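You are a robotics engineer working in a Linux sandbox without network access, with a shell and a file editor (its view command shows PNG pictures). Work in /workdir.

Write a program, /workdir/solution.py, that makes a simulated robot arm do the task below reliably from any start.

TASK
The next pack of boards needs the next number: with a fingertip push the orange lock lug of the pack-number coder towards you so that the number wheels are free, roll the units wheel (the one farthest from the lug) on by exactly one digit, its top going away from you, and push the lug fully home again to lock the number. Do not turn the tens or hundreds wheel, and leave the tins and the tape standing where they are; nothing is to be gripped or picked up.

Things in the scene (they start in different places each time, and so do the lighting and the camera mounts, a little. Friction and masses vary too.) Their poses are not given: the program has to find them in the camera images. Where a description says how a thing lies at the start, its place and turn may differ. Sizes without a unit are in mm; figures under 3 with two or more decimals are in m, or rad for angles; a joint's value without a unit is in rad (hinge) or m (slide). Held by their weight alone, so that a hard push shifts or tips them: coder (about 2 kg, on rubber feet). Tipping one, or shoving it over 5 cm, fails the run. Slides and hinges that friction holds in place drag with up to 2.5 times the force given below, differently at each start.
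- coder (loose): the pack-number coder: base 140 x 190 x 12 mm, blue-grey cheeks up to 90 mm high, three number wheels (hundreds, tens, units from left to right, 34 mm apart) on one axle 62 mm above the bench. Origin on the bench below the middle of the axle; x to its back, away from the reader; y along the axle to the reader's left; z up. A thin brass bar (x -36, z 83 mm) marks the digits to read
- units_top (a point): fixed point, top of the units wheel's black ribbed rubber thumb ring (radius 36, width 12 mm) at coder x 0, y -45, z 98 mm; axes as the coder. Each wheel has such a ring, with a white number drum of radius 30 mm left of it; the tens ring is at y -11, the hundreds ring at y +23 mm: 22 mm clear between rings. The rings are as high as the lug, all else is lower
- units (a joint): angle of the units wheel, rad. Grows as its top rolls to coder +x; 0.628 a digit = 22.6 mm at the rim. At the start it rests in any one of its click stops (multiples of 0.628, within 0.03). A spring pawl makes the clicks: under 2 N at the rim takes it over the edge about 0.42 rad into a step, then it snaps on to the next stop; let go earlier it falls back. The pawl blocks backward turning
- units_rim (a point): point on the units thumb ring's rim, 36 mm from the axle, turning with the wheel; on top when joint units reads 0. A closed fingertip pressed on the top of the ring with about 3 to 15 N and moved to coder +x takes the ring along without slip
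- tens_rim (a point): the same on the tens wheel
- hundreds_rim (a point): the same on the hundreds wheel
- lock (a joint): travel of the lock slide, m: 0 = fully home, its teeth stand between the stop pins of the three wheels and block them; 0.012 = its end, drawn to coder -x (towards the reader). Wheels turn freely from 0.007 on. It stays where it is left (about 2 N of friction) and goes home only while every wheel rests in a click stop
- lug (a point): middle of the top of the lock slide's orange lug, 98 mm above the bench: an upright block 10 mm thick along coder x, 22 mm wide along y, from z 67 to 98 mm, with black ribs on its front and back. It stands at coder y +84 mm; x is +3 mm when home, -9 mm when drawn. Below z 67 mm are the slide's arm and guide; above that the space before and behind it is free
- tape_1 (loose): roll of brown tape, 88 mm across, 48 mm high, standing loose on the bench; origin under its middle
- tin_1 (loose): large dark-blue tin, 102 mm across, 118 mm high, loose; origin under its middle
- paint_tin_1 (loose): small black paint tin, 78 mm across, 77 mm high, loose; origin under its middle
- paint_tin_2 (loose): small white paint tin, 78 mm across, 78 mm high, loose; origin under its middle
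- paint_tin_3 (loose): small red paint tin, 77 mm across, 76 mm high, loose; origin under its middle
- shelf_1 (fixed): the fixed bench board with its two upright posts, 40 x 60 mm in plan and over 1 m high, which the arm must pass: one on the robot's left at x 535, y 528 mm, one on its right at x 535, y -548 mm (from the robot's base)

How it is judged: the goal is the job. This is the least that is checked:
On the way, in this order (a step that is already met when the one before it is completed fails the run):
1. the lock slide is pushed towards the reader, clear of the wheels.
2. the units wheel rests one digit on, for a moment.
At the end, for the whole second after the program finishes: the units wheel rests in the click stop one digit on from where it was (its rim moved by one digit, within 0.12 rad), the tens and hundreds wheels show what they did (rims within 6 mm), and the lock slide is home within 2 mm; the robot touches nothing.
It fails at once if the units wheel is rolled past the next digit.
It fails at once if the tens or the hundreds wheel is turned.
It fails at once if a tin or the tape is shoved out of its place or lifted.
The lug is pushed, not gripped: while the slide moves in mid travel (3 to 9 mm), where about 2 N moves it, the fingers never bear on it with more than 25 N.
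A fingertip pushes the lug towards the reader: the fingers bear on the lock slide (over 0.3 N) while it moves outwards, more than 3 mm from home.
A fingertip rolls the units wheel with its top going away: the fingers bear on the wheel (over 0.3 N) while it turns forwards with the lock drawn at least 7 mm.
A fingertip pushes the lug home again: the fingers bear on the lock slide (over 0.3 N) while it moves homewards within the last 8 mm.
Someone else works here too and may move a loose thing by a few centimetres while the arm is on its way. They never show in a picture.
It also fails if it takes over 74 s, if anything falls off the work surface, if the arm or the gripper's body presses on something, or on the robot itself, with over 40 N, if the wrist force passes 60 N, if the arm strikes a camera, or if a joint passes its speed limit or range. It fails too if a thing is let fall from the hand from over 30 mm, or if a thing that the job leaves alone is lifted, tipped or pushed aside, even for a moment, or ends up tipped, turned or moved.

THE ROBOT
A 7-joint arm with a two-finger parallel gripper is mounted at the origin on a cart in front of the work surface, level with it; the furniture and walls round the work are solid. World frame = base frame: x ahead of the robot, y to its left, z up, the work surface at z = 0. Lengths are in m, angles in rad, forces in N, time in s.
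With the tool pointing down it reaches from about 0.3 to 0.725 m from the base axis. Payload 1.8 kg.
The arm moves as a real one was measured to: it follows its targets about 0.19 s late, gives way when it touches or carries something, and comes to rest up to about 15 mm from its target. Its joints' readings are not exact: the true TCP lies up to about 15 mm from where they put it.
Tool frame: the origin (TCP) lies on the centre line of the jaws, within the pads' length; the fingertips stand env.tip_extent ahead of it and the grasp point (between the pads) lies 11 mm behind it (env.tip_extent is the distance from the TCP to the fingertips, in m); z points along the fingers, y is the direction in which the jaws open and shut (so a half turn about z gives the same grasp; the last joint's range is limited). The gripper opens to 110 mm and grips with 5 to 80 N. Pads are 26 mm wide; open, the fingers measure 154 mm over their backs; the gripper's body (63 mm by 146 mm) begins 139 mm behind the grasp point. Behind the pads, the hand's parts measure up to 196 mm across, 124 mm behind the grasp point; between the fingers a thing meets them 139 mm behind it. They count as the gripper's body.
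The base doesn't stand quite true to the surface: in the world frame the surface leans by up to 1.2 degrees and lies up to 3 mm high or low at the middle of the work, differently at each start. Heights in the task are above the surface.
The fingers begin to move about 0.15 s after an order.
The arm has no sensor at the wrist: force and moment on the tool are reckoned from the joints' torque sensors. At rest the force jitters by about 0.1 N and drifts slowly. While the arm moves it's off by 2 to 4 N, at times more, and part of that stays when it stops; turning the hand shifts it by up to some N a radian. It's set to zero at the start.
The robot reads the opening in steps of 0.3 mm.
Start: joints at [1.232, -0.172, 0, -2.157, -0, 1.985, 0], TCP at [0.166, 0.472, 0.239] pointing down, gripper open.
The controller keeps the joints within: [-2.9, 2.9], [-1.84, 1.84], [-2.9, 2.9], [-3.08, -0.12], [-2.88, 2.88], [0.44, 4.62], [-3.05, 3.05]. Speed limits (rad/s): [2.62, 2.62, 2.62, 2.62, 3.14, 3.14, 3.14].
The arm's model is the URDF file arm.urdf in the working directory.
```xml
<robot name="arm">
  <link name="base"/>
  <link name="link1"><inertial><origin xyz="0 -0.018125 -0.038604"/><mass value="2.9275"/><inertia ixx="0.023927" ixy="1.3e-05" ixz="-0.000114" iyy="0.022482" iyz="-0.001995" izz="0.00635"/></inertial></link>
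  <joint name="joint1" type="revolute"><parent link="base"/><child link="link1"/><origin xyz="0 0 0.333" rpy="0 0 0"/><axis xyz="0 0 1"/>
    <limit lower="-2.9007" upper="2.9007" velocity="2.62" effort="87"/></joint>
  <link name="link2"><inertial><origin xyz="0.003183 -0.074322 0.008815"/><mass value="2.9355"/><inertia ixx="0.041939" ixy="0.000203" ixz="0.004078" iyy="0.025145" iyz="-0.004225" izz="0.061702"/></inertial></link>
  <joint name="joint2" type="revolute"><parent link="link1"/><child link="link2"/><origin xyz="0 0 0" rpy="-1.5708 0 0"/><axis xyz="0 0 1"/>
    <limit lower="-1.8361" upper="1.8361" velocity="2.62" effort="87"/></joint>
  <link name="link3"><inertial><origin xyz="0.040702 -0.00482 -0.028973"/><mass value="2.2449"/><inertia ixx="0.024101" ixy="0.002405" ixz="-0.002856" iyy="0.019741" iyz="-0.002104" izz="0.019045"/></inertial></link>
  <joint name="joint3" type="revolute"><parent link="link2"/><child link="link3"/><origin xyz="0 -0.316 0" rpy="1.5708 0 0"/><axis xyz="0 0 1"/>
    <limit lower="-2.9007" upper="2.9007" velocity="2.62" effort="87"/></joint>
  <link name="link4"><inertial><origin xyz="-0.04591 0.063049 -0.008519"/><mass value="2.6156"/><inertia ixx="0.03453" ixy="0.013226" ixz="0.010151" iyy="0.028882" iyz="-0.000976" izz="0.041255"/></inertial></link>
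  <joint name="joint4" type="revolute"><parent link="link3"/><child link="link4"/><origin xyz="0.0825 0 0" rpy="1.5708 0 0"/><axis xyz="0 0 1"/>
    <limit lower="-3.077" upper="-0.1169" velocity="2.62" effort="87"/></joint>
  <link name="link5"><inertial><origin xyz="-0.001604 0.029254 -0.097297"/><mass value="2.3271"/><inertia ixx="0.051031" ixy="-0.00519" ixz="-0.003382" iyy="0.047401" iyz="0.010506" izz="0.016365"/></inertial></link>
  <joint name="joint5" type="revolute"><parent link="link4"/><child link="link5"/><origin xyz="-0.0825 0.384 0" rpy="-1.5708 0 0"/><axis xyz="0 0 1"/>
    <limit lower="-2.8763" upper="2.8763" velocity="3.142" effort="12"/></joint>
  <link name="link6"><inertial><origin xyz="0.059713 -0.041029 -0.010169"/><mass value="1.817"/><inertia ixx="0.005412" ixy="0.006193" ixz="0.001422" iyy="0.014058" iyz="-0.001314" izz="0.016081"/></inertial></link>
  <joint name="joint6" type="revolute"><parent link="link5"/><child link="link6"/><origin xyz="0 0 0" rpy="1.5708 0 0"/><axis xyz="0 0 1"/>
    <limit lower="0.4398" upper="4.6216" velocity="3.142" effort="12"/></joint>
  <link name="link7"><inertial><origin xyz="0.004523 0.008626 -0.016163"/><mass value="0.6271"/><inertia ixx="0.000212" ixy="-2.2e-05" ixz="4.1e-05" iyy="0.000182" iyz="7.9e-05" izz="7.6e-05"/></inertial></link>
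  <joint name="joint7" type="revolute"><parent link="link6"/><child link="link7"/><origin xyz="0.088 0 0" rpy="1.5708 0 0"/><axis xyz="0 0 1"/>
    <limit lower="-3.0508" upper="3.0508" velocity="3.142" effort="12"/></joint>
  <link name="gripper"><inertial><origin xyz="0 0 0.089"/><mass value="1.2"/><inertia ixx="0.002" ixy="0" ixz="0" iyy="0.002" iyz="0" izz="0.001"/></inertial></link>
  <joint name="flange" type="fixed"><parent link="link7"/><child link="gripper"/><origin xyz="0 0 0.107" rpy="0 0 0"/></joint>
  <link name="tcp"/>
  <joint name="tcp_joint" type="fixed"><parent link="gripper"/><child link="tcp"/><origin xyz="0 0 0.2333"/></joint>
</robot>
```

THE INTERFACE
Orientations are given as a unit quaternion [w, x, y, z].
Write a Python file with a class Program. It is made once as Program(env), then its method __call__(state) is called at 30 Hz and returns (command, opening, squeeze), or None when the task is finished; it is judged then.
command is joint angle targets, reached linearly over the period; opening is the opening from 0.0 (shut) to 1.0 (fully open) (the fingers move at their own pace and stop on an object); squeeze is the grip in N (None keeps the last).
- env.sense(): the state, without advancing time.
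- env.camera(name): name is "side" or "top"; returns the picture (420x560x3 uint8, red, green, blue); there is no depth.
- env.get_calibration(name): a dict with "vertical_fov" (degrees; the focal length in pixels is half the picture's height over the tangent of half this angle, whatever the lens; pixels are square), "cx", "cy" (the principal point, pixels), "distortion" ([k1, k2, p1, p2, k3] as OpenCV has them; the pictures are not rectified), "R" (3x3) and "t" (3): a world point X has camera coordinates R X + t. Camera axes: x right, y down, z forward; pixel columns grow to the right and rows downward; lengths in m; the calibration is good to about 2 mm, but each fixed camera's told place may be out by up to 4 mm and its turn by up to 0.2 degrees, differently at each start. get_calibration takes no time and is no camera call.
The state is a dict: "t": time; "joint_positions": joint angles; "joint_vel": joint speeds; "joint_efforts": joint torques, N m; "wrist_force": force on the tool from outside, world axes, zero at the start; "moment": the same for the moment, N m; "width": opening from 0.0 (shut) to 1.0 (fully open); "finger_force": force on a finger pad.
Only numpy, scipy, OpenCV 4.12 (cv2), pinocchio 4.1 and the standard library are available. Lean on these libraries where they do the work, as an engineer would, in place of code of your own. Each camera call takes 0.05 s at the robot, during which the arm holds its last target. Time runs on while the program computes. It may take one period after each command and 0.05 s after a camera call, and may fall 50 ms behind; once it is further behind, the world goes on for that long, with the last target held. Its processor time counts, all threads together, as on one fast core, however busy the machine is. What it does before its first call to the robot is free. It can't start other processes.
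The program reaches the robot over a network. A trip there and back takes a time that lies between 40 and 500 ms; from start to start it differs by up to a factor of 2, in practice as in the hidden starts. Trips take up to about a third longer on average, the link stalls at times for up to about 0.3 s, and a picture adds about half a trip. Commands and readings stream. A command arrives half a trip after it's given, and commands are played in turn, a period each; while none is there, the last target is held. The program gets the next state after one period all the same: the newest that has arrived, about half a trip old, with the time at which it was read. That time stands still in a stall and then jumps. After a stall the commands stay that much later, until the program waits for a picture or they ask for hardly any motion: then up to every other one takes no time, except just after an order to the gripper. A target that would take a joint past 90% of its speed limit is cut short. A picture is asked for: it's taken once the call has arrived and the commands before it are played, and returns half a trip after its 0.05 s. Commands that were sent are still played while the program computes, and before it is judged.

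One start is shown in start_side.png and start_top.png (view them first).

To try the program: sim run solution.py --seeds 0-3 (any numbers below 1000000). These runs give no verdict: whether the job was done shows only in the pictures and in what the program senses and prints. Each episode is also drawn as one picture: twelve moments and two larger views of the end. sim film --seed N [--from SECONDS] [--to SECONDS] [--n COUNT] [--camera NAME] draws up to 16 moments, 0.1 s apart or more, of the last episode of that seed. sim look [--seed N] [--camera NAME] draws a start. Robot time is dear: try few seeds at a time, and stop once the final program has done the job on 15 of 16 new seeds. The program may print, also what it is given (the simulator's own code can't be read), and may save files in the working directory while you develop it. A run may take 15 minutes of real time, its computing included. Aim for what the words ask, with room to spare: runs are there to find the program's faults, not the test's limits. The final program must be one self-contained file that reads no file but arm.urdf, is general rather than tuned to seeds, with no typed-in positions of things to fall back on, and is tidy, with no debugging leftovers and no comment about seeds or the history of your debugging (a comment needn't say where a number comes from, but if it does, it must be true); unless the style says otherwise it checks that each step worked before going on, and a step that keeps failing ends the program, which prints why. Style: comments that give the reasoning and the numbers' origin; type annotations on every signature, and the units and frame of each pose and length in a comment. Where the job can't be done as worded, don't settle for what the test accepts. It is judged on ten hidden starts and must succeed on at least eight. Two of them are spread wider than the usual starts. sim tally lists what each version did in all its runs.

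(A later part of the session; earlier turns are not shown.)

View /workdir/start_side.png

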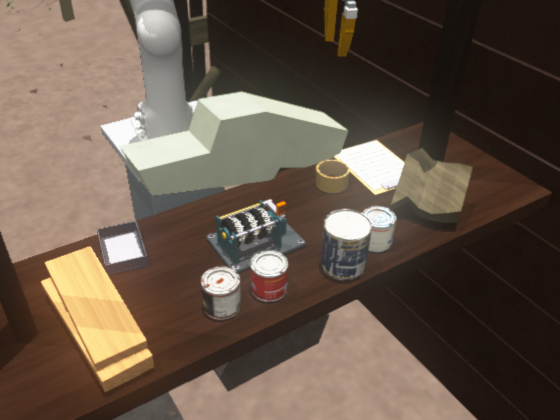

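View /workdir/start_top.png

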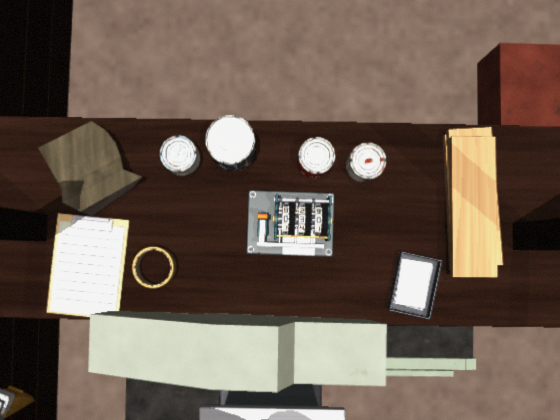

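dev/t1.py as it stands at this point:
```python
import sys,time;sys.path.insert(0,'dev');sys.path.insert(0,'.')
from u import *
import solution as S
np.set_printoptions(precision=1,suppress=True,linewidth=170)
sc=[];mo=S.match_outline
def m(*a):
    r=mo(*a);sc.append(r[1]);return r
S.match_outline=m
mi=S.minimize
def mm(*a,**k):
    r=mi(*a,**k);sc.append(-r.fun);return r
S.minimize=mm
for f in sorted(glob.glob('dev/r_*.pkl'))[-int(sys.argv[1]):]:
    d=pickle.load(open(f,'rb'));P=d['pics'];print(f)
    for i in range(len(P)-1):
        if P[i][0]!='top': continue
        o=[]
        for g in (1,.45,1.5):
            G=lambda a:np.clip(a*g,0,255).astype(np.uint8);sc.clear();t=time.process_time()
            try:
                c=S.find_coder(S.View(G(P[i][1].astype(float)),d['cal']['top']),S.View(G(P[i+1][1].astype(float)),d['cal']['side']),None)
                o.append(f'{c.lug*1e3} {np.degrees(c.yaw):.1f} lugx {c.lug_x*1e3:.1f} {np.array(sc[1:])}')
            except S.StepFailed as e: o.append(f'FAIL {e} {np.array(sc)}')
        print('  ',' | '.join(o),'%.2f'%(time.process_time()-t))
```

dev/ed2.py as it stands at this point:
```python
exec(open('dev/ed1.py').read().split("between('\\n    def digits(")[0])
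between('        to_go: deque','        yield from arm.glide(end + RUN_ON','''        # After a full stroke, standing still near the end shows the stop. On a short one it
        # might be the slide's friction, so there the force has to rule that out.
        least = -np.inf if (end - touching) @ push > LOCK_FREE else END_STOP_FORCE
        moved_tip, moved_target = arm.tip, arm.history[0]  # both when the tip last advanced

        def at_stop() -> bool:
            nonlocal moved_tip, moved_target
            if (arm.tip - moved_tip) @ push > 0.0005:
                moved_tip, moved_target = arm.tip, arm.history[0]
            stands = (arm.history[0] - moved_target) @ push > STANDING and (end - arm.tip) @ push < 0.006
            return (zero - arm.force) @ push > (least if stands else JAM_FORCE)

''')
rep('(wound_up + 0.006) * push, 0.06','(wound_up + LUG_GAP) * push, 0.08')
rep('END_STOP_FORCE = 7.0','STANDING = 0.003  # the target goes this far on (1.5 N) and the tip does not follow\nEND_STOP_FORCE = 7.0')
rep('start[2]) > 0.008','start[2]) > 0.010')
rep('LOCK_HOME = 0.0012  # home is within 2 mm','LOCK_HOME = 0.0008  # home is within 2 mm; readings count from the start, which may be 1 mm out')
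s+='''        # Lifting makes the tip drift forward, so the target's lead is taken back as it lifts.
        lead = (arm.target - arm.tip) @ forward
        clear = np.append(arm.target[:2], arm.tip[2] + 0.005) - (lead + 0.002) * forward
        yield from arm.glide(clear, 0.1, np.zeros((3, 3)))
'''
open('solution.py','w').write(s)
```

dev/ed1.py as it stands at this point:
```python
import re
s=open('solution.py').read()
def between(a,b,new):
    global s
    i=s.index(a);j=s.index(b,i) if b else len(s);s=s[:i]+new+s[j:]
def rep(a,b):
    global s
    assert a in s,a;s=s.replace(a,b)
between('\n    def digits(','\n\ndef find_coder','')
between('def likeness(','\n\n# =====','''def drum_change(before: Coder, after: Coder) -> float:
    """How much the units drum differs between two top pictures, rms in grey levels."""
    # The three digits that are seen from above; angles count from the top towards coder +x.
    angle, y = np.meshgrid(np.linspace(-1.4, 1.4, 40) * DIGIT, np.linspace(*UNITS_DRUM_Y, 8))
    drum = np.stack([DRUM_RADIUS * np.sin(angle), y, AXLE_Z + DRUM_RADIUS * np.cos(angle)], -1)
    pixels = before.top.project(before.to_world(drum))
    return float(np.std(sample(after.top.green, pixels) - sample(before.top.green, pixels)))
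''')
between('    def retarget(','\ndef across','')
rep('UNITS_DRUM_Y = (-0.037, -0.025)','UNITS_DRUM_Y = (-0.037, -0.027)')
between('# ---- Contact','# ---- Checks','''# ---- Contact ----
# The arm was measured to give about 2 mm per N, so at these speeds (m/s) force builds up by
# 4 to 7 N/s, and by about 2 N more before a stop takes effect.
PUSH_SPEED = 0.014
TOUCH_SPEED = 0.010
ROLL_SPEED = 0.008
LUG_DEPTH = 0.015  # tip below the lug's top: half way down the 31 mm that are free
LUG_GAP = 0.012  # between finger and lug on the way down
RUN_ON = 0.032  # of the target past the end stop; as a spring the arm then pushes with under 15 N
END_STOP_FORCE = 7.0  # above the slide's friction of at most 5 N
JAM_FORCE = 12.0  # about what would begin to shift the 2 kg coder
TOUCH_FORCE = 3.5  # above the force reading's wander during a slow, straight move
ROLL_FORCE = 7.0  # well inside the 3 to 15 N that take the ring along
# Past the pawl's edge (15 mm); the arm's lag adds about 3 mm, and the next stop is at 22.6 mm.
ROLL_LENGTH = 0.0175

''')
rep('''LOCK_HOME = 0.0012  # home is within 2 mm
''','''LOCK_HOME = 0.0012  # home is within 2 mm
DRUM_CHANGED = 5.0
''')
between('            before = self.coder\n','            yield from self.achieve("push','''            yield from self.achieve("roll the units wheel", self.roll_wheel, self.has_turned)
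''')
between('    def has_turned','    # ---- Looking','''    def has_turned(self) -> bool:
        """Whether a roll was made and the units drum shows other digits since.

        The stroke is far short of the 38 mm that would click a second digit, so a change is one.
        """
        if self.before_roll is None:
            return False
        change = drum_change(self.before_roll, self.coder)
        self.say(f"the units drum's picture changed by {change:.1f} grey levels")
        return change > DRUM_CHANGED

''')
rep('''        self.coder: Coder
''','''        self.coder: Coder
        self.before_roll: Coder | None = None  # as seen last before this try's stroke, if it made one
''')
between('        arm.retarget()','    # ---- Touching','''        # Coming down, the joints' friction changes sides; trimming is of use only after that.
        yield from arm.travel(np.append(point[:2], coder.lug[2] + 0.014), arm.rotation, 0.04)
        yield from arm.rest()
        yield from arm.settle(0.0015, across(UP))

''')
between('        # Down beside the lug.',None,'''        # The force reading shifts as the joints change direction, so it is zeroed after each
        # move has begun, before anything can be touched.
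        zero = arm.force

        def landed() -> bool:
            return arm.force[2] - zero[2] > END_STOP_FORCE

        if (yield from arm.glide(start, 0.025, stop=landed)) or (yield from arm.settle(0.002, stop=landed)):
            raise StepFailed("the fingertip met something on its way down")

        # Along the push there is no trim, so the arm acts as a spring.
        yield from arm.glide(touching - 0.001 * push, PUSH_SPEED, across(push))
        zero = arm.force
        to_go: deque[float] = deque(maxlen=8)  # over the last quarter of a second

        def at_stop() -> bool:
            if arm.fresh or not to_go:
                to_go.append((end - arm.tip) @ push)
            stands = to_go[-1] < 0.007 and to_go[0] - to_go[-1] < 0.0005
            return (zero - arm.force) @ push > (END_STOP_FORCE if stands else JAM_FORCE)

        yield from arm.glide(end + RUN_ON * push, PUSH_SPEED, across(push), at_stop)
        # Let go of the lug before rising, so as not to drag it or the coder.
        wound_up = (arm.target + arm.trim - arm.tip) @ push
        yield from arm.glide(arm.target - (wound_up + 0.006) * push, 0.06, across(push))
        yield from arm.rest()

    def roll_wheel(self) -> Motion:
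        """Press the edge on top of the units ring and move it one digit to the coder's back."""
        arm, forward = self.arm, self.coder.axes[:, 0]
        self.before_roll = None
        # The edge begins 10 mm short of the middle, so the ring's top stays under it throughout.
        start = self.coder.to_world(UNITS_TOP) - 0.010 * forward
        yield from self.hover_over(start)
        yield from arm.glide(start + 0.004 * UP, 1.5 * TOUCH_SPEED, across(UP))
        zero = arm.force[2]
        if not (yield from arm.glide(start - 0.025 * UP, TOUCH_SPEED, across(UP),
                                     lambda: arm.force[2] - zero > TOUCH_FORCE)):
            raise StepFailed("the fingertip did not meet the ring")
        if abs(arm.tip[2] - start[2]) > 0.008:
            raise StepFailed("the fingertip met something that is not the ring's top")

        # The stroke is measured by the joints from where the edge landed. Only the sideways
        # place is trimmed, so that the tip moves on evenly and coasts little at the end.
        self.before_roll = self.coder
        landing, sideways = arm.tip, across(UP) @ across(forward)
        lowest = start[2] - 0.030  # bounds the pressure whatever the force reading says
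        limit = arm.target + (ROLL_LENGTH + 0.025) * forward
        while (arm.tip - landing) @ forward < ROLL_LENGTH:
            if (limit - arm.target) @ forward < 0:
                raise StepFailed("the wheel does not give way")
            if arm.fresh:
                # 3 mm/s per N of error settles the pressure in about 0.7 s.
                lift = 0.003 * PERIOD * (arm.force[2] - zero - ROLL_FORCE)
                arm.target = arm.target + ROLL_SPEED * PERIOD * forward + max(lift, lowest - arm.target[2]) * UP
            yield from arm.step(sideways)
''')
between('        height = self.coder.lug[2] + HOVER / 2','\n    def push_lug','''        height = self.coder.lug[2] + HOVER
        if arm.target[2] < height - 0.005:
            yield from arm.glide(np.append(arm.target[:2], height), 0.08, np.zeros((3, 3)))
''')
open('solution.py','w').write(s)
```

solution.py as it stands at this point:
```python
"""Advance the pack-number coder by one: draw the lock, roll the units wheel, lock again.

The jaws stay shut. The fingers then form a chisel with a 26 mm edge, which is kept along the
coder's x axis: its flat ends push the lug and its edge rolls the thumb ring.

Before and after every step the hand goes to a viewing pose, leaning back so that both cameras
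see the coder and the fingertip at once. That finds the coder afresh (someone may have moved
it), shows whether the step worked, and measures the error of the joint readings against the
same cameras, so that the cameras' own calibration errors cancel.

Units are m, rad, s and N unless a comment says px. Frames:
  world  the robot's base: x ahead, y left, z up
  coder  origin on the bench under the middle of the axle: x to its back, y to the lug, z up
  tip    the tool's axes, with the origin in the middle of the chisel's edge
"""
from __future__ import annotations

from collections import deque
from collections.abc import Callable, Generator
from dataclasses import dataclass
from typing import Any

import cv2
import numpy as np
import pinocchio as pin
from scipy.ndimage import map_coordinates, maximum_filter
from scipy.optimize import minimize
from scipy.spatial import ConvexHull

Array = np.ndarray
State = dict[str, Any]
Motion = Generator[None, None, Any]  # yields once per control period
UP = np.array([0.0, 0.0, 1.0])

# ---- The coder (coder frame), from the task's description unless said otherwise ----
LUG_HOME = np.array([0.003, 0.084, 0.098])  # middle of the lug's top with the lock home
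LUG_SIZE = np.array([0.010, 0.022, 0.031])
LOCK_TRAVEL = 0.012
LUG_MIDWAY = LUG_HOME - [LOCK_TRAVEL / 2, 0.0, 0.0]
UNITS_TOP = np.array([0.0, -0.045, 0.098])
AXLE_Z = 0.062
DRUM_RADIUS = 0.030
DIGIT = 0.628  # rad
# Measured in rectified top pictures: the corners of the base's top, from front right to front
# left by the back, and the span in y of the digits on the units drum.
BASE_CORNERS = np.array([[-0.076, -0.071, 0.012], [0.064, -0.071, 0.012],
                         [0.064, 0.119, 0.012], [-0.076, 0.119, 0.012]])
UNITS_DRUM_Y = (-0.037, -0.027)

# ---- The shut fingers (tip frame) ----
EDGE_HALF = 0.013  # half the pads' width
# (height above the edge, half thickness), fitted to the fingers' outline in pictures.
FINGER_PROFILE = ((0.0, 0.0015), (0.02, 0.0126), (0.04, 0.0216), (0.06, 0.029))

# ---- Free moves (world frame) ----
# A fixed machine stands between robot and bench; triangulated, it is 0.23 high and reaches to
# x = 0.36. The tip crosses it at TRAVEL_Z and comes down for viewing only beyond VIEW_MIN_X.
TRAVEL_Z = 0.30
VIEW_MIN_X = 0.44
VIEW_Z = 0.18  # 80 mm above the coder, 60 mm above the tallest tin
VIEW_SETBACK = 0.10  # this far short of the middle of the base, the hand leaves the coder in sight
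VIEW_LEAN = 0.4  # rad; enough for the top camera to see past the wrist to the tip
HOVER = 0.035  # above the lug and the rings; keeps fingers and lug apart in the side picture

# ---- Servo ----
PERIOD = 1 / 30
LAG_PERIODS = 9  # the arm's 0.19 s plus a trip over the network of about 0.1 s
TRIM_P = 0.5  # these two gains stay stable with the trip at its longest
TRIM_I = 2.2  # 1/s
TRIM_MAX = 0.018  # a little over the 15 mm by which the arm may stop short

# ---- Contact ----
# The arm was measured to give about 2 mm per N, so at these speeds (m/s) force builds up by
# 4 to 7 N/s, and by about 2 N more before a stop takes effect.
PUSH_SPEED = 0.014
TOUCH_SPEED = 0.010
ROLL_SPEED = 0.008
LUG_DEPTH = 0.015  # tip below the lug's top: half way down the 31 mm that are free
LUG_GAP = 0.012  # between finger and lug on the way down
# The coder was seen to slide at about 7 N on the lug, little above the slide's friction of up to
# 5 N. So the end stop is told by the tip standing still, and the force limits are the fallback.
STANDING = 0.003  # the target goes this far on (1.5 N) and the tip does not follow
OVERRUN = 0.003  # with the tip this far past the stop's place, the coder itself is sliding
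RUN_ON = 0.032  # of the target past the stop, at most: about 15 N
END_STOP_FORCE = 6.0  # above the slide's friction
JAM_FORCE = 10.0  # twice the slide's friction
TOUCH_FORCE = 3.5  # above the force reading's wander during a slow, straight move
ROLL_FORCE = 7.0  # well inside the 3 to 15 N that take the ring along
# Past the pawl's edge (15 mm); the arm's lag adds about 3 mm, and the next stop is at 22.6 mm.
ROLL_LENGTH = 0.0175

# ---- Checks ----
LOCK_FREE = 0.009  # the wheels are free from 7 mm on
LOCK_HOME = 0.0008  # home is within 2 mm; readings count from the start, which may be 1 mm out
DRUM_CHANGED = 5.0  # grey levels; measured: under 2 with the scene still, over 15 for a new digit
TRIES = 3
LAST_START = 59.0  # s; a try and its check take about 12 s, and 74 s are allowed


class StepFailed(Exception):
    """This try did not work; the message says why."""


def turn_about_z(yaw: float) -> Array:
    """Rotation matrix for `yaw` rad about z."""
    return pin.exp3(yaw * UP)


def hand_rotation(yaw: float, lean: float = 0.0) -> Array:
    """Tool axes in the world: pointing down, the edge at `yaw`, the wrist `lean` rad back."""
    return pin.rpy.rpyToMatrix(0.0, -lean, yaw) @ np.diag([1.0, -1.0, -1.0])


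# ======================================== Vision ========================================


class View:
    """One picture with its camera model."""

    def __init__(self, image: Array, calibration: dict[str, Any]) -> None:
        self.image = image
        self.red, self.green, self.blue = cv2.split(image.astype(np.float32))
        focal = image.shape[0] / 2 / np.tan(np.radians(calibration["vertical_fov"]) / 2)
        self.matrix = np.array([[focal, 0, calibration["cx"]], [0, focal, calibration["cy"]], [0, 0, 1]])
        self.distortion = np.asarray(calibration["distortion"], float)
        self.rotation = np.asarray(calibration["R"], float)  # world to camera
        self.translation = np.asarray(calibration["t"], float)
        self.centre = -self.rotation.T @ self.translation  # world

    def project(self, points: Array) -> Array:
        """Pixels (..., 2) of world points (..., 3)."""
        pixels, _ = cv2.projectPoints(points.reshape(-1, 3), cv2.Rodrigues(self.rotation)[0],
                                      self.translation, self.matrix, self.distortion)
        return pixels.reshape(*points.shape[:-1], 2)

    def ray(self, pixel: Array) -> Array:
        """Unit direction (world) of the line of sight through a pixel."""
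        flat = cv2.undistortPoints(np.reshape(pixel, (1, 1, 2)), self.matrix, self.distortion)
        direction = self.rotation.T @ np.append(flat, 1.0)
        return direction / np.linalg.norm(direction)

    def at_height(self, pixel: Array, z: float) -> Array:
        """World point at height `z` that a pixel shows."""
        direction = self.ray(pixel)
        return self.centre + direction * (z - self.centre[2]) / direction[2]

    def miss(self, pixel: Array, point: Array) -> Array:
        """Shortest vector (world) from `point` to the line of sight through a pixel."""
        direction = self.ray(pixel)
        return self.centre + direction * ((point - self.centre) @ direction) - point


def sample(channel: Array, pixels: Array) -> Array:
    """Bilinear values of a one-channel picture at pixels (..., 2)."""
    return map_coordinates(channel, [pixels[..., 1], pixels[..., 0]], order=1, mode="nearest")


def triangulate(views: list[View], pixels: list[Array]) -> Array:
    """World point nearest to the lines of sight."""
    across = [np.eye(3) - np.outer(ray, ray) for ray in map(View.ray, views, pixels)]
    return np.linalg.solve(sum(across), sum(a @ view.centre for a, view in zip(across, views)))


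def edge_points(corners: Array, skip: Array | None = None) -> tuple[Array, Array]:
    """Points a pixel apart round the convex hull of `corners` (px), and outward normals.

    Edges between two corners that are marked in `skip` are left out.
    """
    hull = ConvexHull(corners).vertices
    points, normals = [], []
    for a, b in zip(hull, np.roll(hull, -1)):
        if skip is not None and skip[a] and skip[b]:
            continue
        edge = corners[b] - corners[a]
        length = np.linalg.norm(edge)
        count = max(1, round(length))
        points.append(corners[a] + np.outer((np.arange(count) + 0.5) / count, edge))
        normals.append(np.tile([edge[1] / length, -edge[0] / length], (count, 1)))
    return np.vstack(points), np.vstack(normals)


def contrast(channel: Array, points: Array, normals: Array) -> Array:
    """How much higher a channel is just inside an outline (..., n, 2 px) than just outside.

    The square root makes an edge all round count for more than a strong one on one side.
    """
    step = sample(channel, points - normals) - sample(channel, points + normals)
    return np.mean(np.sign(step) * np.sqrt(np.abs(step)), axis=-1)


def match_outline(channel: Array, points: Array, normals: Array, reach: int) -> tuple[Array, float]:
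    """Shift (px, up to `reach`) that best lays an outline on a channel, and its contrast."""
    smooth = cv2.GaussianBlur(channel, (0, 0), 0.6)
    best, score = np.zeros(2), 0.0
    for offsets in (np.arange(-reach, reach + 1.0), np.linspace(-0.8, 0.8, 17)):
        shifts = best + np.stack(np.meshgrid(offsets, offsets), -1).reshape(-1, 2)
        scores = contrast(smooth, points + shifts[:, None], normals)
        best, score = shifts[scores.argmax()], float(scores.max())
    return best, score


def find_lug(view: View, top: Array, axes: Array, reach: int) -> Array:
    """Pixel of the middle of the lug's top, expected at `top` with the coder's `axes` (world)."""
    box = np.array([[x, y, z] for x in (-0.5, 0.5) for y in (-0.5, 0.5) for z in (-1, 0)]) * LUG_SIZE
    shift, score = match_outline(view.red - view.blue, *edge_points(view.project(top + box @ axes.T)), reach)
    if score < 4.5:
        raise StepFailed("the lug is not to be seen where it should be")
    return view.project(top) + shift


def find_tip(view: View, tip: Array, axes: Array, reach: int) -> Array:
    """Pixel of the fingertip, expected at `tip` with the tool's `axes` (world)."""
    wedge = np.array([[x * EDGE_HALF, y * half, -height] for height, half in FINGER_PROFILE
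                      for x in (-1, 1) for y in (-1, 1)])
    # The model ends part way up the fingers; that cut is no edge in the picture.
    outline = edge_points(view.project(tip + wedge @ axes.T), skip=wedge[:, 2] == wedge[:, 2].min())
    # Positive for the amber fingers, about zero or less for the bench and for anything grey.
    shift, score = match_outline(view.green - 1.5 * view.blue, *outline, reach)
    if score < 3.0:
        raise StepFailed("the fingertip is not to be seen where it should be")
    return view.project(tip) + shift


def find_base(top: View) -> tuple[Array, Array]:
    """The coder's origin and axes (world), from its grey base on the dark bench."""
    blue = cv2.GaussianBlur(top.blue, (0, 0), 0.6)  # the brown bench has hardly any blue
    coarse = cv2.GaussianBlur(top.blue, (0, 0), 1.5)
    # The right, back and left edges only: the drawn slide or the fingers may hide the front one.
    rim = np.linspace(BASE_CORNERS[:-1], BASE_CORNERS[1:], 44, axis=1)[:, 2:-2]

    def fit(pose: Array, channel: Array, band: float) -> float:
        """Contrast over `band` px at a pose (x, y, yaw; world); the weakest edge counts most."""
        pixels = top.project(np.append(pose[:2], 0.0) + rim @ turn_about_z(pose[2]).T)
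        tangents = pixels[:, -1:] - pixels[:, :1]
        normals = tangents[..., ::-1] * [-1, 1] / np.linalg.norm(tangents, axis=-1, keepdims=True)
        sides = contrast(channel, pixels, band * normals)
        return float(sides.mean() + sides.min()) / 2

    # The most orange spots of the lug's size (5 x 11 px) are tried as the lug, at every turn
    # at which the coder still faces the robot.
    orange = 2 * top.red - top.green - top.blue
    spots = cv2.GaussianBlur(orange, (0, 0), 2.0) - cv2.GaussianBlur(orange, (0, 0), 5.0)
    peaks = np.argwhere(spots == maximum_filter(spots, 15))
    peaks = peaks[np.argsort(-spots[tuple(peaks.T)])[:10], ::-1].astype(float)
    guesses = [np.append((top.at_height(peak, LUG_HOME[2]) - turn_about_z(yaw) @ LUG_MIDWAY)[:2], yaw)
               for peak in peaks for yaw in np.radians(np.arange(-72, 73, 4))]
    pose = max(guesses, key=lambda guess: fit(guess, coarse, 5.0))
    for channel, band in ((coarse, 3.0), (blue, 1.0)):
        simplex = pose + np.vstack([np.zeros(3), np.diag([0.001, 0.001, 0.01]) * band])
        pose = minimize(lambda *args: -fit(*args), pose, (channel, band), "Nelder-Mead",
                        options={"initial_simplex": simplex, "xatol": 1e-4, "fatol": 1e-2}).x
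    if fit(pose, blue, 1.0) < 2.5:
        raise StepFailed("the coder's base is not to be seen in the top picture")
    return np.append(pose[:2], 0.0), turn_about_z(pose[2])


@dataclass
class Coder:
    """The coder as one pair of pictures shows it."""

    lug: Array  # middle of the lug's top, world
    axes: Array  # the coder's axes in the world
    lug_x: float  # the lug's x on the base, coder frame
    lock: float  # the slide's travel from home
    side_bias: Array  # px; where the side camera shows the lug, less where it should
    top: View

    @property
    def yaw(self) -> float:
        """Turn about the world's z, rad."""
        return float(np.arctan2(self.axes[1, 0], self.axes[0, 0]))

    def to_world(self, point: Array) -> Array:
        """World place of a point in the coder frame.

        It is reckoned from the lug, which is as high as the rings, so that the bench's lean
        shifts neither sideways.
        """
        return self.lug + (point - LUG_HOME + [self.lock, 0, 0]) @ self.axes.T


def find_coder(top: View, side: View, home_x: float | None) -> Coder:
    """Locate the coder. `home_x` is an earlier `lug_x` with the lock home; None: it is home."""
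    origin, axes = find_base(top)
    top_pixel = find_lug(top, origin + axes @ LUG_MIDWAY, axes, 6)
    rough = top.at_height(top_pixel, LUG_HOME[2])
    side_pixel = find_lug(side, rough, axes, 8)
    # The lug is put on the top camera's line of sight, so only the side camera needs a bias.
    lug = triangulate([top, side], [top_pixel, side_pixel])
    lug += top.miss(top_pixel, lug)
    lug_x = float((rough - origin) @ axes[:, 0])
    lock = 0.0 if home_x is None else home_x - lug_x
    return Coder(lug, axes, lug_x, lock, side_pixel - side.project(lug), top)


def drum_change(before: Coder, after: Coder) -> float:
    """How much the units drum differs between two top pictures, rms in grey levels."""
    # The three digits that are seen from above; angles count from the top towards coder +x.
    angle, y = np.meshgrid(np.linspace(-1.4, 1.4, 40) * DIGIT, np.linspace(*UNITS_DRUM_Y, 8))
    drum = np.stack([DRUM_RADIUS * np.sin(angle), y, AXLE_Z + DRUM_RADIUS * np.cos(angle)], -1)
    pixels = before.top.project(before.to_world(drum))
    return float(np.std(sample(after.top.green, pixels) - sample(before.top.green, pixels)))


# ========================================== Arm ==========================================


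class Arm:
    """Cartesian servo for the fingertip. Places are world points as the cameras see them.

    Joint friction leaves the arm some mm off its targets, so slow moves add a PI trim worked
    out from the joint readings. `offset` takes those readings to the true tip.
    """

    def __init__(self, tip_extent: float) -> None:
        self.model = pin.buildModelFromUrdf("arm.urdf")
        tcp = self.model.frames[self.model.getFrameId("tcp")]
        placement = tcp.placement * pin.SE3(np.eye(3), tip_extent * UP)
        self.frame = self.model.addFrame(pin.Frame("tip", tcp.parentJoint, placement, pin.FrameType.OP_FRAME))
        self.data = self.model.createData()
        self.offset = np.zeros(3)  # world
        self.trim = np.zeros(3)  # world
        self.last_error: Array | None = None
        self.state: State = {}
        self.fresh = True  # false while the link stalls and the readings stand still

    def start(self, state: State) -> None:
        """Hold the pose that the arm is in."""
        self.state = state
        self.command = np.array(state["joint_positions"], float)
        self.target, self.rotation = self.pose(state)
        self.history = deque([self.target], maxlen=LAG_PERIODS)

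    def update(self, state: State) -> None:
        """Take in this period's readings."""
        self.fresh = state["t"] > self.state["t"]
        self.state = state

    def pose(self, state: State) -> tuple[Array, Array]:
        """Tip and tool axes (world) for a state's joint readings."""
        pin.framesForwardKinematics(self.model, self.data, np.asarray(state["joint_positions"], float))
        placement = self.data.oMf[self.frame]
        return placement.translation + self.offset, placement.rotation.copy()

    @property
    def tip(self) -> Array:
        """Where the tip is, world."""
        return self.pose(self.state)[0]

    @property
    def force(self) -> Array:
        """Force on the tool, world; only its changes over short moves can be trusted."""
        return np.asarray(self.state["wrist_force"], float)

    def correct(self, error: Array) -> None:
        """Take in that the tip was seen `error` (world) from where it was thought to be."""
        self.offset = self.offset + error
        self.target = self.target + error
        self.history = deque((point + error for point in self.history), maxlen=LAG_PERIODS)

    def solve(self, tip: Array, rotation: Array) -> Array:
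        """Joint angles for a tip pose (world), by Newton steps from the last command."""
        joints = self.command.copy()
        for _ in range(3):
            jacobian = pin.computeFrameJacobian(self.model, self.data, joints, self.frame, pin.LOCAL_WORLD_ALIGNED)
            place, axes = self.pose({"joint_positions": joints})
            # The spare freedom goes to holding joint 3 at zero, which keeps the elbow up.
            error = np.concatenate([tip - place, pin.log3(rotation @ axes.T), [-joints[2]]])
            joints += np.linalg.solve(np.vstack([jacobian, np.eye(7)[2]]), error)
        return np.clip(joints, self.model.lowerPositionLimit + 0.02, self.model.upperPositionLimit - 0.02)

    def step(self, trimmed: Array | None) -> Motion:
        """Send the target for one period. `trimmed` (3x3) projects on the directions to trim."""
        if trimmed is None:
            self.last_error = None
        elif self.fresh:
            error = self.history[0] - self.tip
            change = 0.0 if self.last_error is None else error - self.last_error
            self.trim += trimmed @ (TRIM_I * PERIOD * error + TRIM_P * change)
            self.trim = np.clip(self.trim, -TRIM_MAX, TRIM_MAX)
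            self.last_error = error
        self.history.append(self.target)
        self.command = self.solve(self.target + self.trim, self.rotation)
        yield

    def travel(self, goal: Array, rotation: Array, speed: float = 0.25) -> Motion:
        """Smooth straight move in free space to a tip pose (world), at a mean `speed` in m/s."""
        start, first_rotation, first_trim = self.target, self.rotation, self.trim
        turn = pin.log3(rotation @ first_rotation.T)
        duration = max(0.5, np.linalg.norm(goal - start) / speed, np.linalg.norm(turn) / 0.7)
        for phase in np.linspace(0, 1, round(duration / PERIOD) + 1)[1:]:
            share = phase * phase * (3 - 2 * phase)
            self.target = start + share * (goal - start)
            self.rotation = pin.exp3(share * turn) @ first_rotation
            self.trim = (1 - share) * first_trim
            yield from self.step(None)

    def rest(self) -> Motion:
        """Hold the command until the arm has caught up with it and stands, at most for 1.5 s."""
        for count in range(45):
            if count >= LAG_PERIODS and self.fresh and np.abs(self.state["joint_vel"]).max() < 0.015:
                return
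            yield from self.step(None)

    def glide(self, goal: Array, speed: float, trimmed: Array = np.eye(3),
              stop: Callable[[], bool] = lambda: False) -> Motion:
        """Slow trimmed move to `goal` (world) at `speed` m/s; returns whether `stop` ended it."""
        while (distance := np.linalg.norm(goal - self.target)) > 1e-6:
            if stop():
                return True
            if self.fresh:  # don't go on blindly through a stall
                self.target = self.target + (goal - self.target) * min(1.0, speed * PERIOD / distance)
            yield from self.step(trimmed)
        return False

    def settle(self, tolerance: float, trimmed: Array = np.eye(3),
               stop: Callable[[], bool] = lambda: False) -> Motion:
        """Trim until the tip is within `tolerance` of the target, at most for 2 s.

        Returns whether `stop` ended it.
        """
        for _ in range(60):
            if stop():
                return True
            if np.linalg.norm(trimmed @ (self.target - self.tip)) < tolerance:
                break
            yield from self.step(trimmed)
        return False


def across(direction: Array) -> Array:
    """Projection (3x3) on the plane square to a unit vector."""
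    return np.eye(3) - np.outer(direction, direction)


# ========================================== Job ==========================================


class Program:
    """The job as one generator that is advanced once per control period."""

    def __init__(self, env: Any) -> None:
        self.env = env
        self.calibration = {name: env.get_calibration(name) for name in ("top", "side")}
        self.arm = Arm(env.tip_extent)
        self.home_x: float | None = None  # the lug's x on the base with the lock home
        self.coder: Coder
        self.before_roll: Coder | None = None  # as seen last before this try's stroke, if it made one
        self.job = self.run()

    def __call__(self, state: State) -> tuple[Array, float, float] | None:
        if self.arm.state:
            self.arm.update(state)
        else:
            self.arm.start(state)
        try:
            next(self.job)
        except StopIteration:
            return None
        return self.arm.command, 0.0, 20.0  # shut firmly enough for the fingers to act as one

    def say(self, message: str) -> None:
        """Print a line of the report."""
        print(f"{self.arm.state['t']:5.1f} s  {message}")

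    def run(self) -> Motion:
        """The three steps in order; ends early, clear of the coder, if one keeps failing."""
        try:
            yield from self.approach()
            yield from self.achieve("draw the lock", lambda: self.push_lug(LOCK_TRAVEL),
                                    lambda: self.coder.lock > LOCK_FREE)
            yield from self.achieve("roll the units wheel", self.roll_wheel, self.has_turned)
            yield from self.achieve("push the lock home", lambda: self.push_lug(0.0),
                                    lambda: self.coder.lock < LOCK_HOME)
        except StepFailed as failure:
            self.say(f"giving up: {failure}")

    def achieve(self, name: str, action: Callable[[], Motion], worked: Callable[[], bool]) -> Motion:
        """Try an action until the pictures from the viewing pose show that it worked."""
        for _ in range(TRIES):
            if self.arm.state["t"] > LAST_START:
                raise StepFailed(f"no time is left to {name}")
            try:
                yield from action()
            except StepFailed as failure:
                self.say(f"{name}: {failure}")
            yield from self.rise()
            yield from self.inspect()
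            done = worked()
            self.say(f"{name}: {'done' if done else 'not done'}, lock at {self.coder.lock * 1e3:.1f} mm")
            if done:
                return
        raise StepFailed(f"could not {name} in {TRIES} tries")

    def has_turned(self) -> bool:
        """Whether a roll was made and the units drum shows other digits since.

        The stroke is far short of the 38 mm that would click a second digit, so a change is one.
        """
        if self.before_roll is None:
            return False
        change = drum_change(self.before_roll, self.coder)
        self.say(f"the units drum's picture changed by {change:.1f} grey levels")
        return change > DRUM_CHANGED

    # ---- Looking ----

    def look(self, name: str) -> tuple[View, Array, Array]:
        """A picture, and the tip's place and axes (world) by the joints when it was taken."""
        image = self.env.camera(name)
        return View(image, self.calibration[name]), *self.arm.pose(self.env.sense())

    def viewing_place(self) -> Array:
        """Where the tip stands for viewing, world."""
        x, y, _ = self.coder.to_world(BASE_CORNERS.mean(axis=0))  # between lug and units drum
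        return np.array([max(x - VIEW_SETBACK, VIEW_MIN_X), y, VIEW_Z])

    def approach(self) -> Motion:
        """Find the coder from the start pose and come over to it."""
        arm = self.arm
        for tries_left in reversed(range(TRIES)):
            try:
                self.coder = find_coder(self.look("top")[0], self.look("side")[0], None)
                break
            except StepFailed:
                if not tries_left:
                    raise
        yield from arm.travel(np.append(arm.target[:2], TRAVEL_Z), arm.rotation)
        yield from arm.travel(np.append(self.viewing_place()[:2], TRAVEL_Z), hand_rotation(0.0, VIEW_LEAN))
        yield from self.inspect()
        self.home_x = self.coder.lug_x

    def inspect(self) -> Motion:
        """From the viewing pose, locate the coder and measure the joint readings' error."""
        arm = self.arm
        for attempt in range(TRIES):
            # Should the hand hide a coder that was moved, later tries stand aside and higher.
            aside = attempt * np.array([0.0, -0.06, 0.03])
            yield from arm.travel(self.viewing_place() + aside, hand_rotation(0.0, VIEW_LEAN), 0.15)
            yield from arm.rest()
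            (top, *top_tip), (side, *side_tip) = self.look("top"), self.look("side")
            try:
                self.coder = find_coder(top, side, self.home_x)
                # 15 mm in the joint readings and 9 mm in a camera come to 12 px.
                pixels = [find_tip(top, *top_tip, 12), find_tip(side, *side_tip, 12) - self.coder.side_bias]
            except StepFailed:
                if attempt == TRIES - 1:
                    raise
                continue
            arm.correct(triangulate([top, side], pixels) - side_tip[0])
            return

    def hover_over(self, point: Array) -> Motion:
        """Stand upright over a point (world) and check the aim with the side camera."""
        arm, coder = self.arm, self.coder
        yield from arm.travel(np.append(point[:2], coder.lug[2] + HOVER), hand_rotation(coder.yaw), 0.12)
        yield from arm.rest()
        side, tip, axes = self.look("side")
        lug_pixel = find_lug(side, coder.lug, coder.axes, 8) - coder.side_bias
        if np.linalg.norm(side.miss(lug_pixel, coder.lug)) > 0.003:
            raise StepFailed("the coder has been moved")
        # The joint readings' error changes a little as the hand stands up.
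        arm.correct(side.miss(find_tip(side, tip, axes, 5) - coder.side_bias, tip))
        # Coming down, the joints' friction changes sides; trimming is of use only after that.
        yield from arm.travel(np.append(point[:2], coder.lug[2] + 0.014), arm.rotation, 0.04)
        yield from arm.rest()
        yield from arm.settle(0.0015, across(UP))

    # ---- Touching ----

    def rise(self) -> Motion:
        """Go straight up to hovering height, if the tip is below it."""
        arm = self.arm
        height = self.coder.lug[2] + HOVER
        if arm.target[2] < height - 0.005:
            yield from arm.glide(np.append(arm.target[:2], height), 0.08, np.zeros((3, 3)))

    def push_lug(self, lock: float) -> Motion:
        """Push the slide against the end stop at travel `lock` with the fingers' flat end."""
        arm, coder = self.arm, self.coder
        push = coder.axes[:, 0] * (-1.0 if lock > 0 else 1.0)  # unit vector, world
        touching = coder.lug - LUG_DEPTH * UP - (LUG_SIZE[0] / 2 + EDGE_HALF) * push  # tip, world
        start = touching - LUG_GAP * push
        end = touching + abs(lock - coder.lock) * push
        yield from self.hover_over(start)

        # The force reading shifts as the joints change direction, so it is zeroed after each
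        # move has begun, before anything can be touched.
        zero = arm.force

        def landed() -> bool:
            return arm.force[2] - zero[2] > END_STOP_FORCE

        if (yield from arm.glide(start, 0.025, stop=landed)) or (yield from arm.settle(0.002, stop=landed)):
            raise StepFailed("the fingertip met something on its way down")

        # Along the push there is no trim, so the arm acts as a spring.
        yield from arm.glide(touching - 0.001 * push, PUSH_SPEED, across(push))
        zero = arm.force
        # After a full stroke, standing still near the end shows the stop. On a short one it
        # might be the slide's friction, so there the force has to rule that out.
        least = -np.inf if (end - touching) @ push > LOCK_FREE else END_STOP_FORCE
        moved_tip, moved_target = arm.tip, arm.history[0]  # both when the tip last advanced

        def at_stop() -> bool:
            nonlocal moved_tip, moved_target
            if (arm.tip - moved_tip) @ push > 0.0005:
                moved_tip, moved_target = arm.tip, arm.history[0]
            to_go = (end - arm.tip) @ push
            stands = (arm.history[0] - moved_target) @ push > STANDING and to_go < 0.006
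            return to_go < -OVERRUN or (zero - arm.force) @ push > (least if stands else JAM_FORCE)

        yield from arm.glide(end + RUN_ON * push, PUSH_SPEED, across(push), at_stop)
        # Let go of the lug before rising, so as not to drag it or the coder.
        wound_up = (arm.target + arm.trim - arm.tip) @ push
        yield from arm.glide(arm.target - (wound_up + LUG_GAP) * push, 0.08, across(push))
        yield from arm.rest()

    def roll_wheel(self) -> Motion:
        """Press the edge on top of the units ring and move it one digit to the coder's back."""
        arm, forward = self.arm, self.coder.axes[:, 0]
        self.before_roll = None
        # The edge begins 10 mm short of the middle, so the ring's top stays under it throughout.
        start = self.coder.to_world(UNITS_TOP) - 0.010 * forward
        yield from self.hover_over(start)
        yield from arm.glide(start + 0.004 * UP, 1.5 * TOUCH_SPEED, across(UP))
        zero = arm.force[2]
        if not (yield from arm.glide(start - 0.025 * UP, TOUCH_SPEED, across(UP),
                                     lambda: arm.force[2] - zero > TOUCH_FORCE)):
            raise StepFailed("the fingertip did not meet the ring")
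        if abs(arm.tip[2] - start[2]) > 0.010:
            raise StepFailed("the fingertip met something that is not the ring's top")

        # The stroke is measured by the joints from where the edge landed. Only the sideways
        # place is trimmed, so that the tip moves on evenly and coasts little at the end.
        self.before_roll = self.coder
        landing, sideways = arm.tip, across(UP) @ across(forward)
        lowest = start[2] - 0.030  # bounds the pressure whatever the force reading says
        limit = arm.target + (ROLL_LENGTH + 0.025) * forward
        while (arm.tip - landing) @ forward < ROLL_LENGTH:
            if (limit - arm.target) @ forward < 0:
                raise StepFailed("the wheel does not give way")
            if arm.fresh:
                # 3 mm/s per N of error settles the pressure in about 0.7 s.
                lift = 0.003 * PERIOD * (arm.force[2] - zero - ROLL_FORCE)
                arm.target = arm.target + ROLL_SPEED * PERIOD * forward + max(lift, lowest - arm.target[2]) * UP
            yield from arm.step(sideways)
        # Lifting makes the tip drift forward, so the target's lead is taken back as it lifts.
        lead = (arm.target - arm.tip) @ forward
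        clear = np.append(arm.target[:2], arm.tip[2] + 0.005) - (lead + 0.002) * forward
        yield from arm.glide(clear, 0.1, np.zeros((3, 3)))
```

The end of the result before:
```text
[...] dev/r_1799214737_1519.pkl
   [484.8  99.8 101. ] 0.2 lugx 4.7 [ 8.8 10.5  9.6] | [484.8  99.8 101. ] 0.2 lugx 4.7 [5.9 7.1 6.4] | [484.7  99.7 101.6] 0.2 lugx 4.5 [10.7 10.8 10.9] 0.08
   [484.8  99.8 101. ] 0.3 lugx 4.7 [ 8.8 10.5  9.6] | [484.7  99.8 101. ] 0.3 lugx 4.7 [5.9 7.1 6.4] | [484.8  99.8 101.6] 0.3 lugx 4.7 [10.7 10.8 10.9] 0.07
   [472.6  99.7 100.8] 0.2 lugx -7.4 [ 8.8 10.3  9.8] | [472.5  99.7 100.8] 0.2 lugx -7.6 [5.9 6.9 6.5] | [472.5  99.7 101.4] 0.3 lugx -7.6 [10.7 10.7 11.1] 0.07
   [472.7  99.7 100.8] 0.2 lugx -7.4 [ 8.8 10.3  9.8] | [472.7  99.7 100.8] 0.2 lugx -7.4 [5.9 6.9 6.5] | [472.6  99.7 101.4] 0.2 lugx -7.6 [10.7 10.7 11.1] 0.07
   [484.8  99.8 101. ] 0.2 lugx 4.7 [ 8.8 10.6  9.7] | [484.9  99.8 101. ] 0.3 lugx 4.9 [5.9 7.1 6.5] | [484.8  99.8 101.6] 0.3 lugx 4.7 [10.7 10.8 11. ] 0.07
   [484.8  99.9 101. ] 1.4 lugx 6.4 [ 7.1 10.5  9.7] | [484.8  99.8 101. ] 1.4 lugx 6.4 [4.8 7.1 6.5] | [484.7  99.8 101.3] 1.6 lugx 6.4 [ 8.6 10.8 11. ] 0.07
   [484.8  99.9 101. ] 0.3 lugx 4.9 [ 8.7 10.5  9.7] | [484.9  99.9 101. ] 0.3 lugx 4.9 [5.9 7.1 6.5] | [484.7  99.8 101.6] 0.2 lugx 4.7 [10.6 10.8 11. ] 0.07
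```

```bash
cd /workdir; cat > dev/ed4.py <<'E'
exec(open('dev/ed1.py').read().split("between('\\n    def digits(")[0])
rep('''    def fit(pose: Array, channel: Array, band: float) -> float:
        """Contrast over `band` px at a pose (x, y, yaw; world); the weakest edge counts most."""''','''    def fit(pose: Array, channel: Array, band: float) -> Array:
        """Each edge's contrast over `band` px at a pose (x, y, yaw; world)."""''')
rep('''        sides = contrast(channel, pixels, band * normals)
        return float(sides.mean() + sides.min()) / 2
''','''        return contrast(channel, pixels, band * normals)
''')
rep('fit(guess, coarse, 5.0))','fit(guess, coarse, 5.0).min())')
rep('-fit(*args), pose','-fit(*args).mean(), pose')
rep('if fit(pose, blue, 1.0) < 2.5:','if np.median(fit(pose, blue, 1.0)) < MIN_CONTRAST:')
rep('score < 4.5','score < MIN_CONTRAST + 1.5')
rep('score < 3.0','score < MIN_CONTRAST')
rep('score < MIN_CONTRAST + 1.5','score < MIN_CONTRAST')
rep('TRIES = 3\n','MIN_CONTRAST = 3.0  # see contrast(); the base, the lug and the fingers were measured at 6 to 11\nTRIES = 3\n')
between('        for attempt in range(TRIES):\n            # Should','            yield from arm.rest()','''        # Should the hand hide a coder that was moved, it stands beside it, right and then left.
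        asides = (0.0, -0.15, 0.15)
        for aside in asides:
            yield from arm.travel(self.viewing_place() + [0.0, aside, 0.0], hand_rotation(0.0, VIEW_LEAN), 0.15)
''')
rep('if attempt == TRIES - 1:','if aside == asides[-1]:')
open('solution.py','w').write(s)
E
python3 dev/ed4.py; python3 dev/t1.py 7 | cut -d'|' -f1
cat > dev/inj.py <<'E'

_L=Program
class Program(_L):
    n=0;m=0
    def inspect(s):
        yield from super().inspect()
        s.n+=1
        if s.n==1: s.coder.lug=s.coder.lug+[.02,-.02,0]
    def roll_wheel(s):
        global ROLL_LENGTH
        s.m+=1;ROLL_LENGTH=.004 if s.m==1 else .0175
        yield from super().roll_wheel()
E
cat solution.py dev/tail.py dev/inj.py > dev/faults.py; sim run dev/faults.py --seeds 0; python3 dev/sm.py 1
```

```text
dev/r_1799214477_1337.pkl
   [539.1 107.1  94. ] -5.8 lugx 4.9 [ 7.7 11.2 10.1] 
   [539.1 107.   94.2] -5.8 lugx 4.9 [ 7.6 11.2 10. ] 
   [528.1 108.2  94.6] -5.8 lugx -6.2 [ 7.6 11.3 10.3] 
   [528.1 108.2  94.6] -5.8 lugx -6.2 [ 7.6 11.3 10.3] 
   [528.1 108.2  94.6] -5.8 lugx -6.2 [ 7.6 11.3 10.3] 
   [528.1 108.2  94.6] -5.8 lugx -6.2 [ 7.6 11.3 10.3] 
dev/r_1799214627_1454.pkl
   [504.5 -52.   93.7] -6.3 lugx 2.5 [ 8.9 11.2  9.3] 
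   [504.4 -51.9  93.7] -6.2 lugx 2.5 [ 8.3 11.1  9.3] 
   [480.4 -49.7  93.6] -3.0 lugx -8.2 [ 8.3 11.   9.3] 
   [480.5 -49.7  93.6] -2.8 lugx -8.0 [ 8.3 11.   9.2] 
   [491.6 -51.5  93.7] -2.8 lugx 3.2 [ 8.3 11.1  9.2] 
dev/r_1799214628_1453.pkl
   [557.7  84.7  97.8] -7.5 lugx 3.7 [ 6.7 11.  10.2] 
   [557.7  84.7  97.8] -7.5 lugx 3.7 [ 6.7 11.  10.2] 
   [544.4  86.   97.6] -6.9 lugx -7.2 [ 6.7 10.1  9.4] 
   [544.4  86.   97.6] -6.9 lugx -7.2 [ 6.7 10.1  9.4] 
   [555.9  84.7  98.1] -6.9 lugx 4.3 [ 6.8 11.1 10.1] 
dev/r_1799214733_1518.pkl
   [517.1   2.6  99.8] -7.7 lugx 4.6 [ 8.7 11.1  8.5] 
   [517.1   2.6  99.8] -7.6 lugx 4.6 [ 8.6 11.1  8.5] 
   [506.    4.7  99.6] -7.7 lugx -6.7 [ 8.6 11.1  8.4] 
   [506.    4.7  99.6] -7.7 lugx -6.7 [ 8.6 11.1  8.4] 
   [517.8   2.6  99.8] -7.6 lugx 5.3 [ 8.6 11.   8.5] 
dev/r_1799214734_1517.pkl
   [569.3 -33.   98.5] -12.8 lugx 4.8 [ 8.7 11.1  8.9] 
   [569.3 -33.   98.5] -12.8 lugx 4.8 [ 8.5 11.   8.9] 
   [558.5 -30.8  98.8] -12.8 lugx -6.2 [ 8.5 11.2  8.5] 
   [558.5 -30.8  98.8] -12.8 lugx -6.2 [ 8.5 11.3  8.5] 
   [569.9 -33.3  98.2] -12.8 lugx 5.4 [ 8.5 11.   8.8] 
dev/r_1799214736_1520.pkl
   [487.6  93.2 102.2] 9.4 lugx 3.0 [ 8.8 11.   8.1] 
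   [487.7  93.2 102.2] 9.3 lugx 3.0 [ 8.7 11.   8.1] 
   [475.4  91.3 102.2] 9.4 lugx -8.9 [ 8.7 11.   8.1] 
   [475.5  91.3 102.2] 9.5 lugx -8.7 [ 8.7 11.   8.1] 
   [487.1  93.2 102.1] 9.4 lugx 3.0 [ 8.7 11.   8.1] 
dev/r_1799214737_1519.pkl
   [484.8  99.8 101. ] 0.1 lugx 4.7 [ 8.9 10.5  9.6] 
   [484.8  99.8 101. ] 0.1 lugx 4.7 [ 8.9 10.5  9.6] 
   [472.6  99.8 100.8] 0.1 lugx -7.6 [ 8.8 10.3  9.8] 
   [472.6  99.7 100.8] 0.1 lugx -7.6 [ 8.8 10.3  9.8] 
   [484.8  99.8 101. ] 0.1 lugx 4.7 [ 8.8 10.6  9.7] 
   [484.8  99.9 101. ] 1.3 lugx 6.4 [ 8.  10.6  9.7] 
   [484.8  99.8 101. ] 0.1 lugx 4.7 [ 8.8 10.6  9.7] 
seed 0: ran (53.06 s, 0.61 s of it while the program computed)
  peaks (forces smoothed over 0.04 s; joint_speed as a share of its limit): {'wrist_N': 9.45, 'joint_speed': 0.51}
  printed:
      6.8 s  draw the lock: the coder has been moved
      8.5 s  draw the lock: not done, lock at -0.0 mm
     20.9 s  draw the lock: done, lock at 11.1 mm
     30.6 s  the units drum's picture changed by 0.8 grey levels
     30.6 s  roll the units wheel: not done, lock at 11.1 mm
     41.3 s  the units drum's picture changed by 26.2 grey levels
     41.3 s  roll the units wheel: done, lock at 11.1 mm
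     51.3 s  push the lock home: done, lock at -0.7 mm
    /workdir/dev/r_1799214941_1682.pkl
seed 0 drawn, picture: /workdir/pics/film_12_0.png
1 run
dev/r_1799214941_1682.pkl end 51.3
  t 0.0 [566.6 -65.2 105.9] yaw -19.0 lock 0.0 lugx 4.5 off [0. 0. 0.] [ 0. -0.]
  t 4.3 [586.6 -85.2 105.9] yaw -19.0 lock 0.0 lugx 4.5 off [-1.9  2.7 -0.4] [ 0. -0.]
  t 8.5 [566.6 -65.4 105.9] yaw -18.9 lock -0.0 lugx 4.5 off [-2.2  3.2 -1. ] [ 0.1 -0. ]
  t 10.7 [566.6 -65.4 105.9] yaw -18.9 lock -0.0 lugx 4.5 off [-2.3  3.  -1.1] [ 0.1 -0. ]
  t 20.9 [566.7 -65.3 106. ] yaw -19.0 lock 11.1 lugx -6.7 off [-1.7  2.8 -0.7] [ 0. -0.]
  t 22.7 [566.7 -65.3 106. ] yaw -19.0 lock 11.1 lugx -6.7 off [-0.9  3.8 -1.1] [ 0. -0.]
  t 30.6 [566.6 -65.2 106. ] yaw -19.0 lock 11.1 lugx -6.7 off [-1.6  2.8 -0.3] [ 0. -0.]
  t 32.5 [566.6 -65.2 106. ] yaw -19.0 lock 11.1 lugx -6.7 off [-0.4  3.8 -1.1] [ 0. -0.]
  t 41.3 [566.6 -65.2 106. ] yaw -19.0 lock 11.1 lugx -6.7 off [-1.6  2.8 -0.1] [ 0. -0.]
  t 43.2 [566.6 -65.2 106. ] yaw -19.0 lock 11.1 lugx -6.7 off [-1.6  1.7 -0.9] [ 0. -0.]
  t 51.3 [566.6 -65.3 105.9] yaw -19.0 lock -0.7 lugx 5.1 off [-1.9  2.6 -0.7] [ 0.2 -0. ]
  roll land [-10.6 -45.1  94. ] trig [  6.8 -45.   93.2] off [ 12.1 -44.9  95.3] stroke 22.7
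  drum [1.5, 1.4, 0.8, 26.2, 0.8]
```

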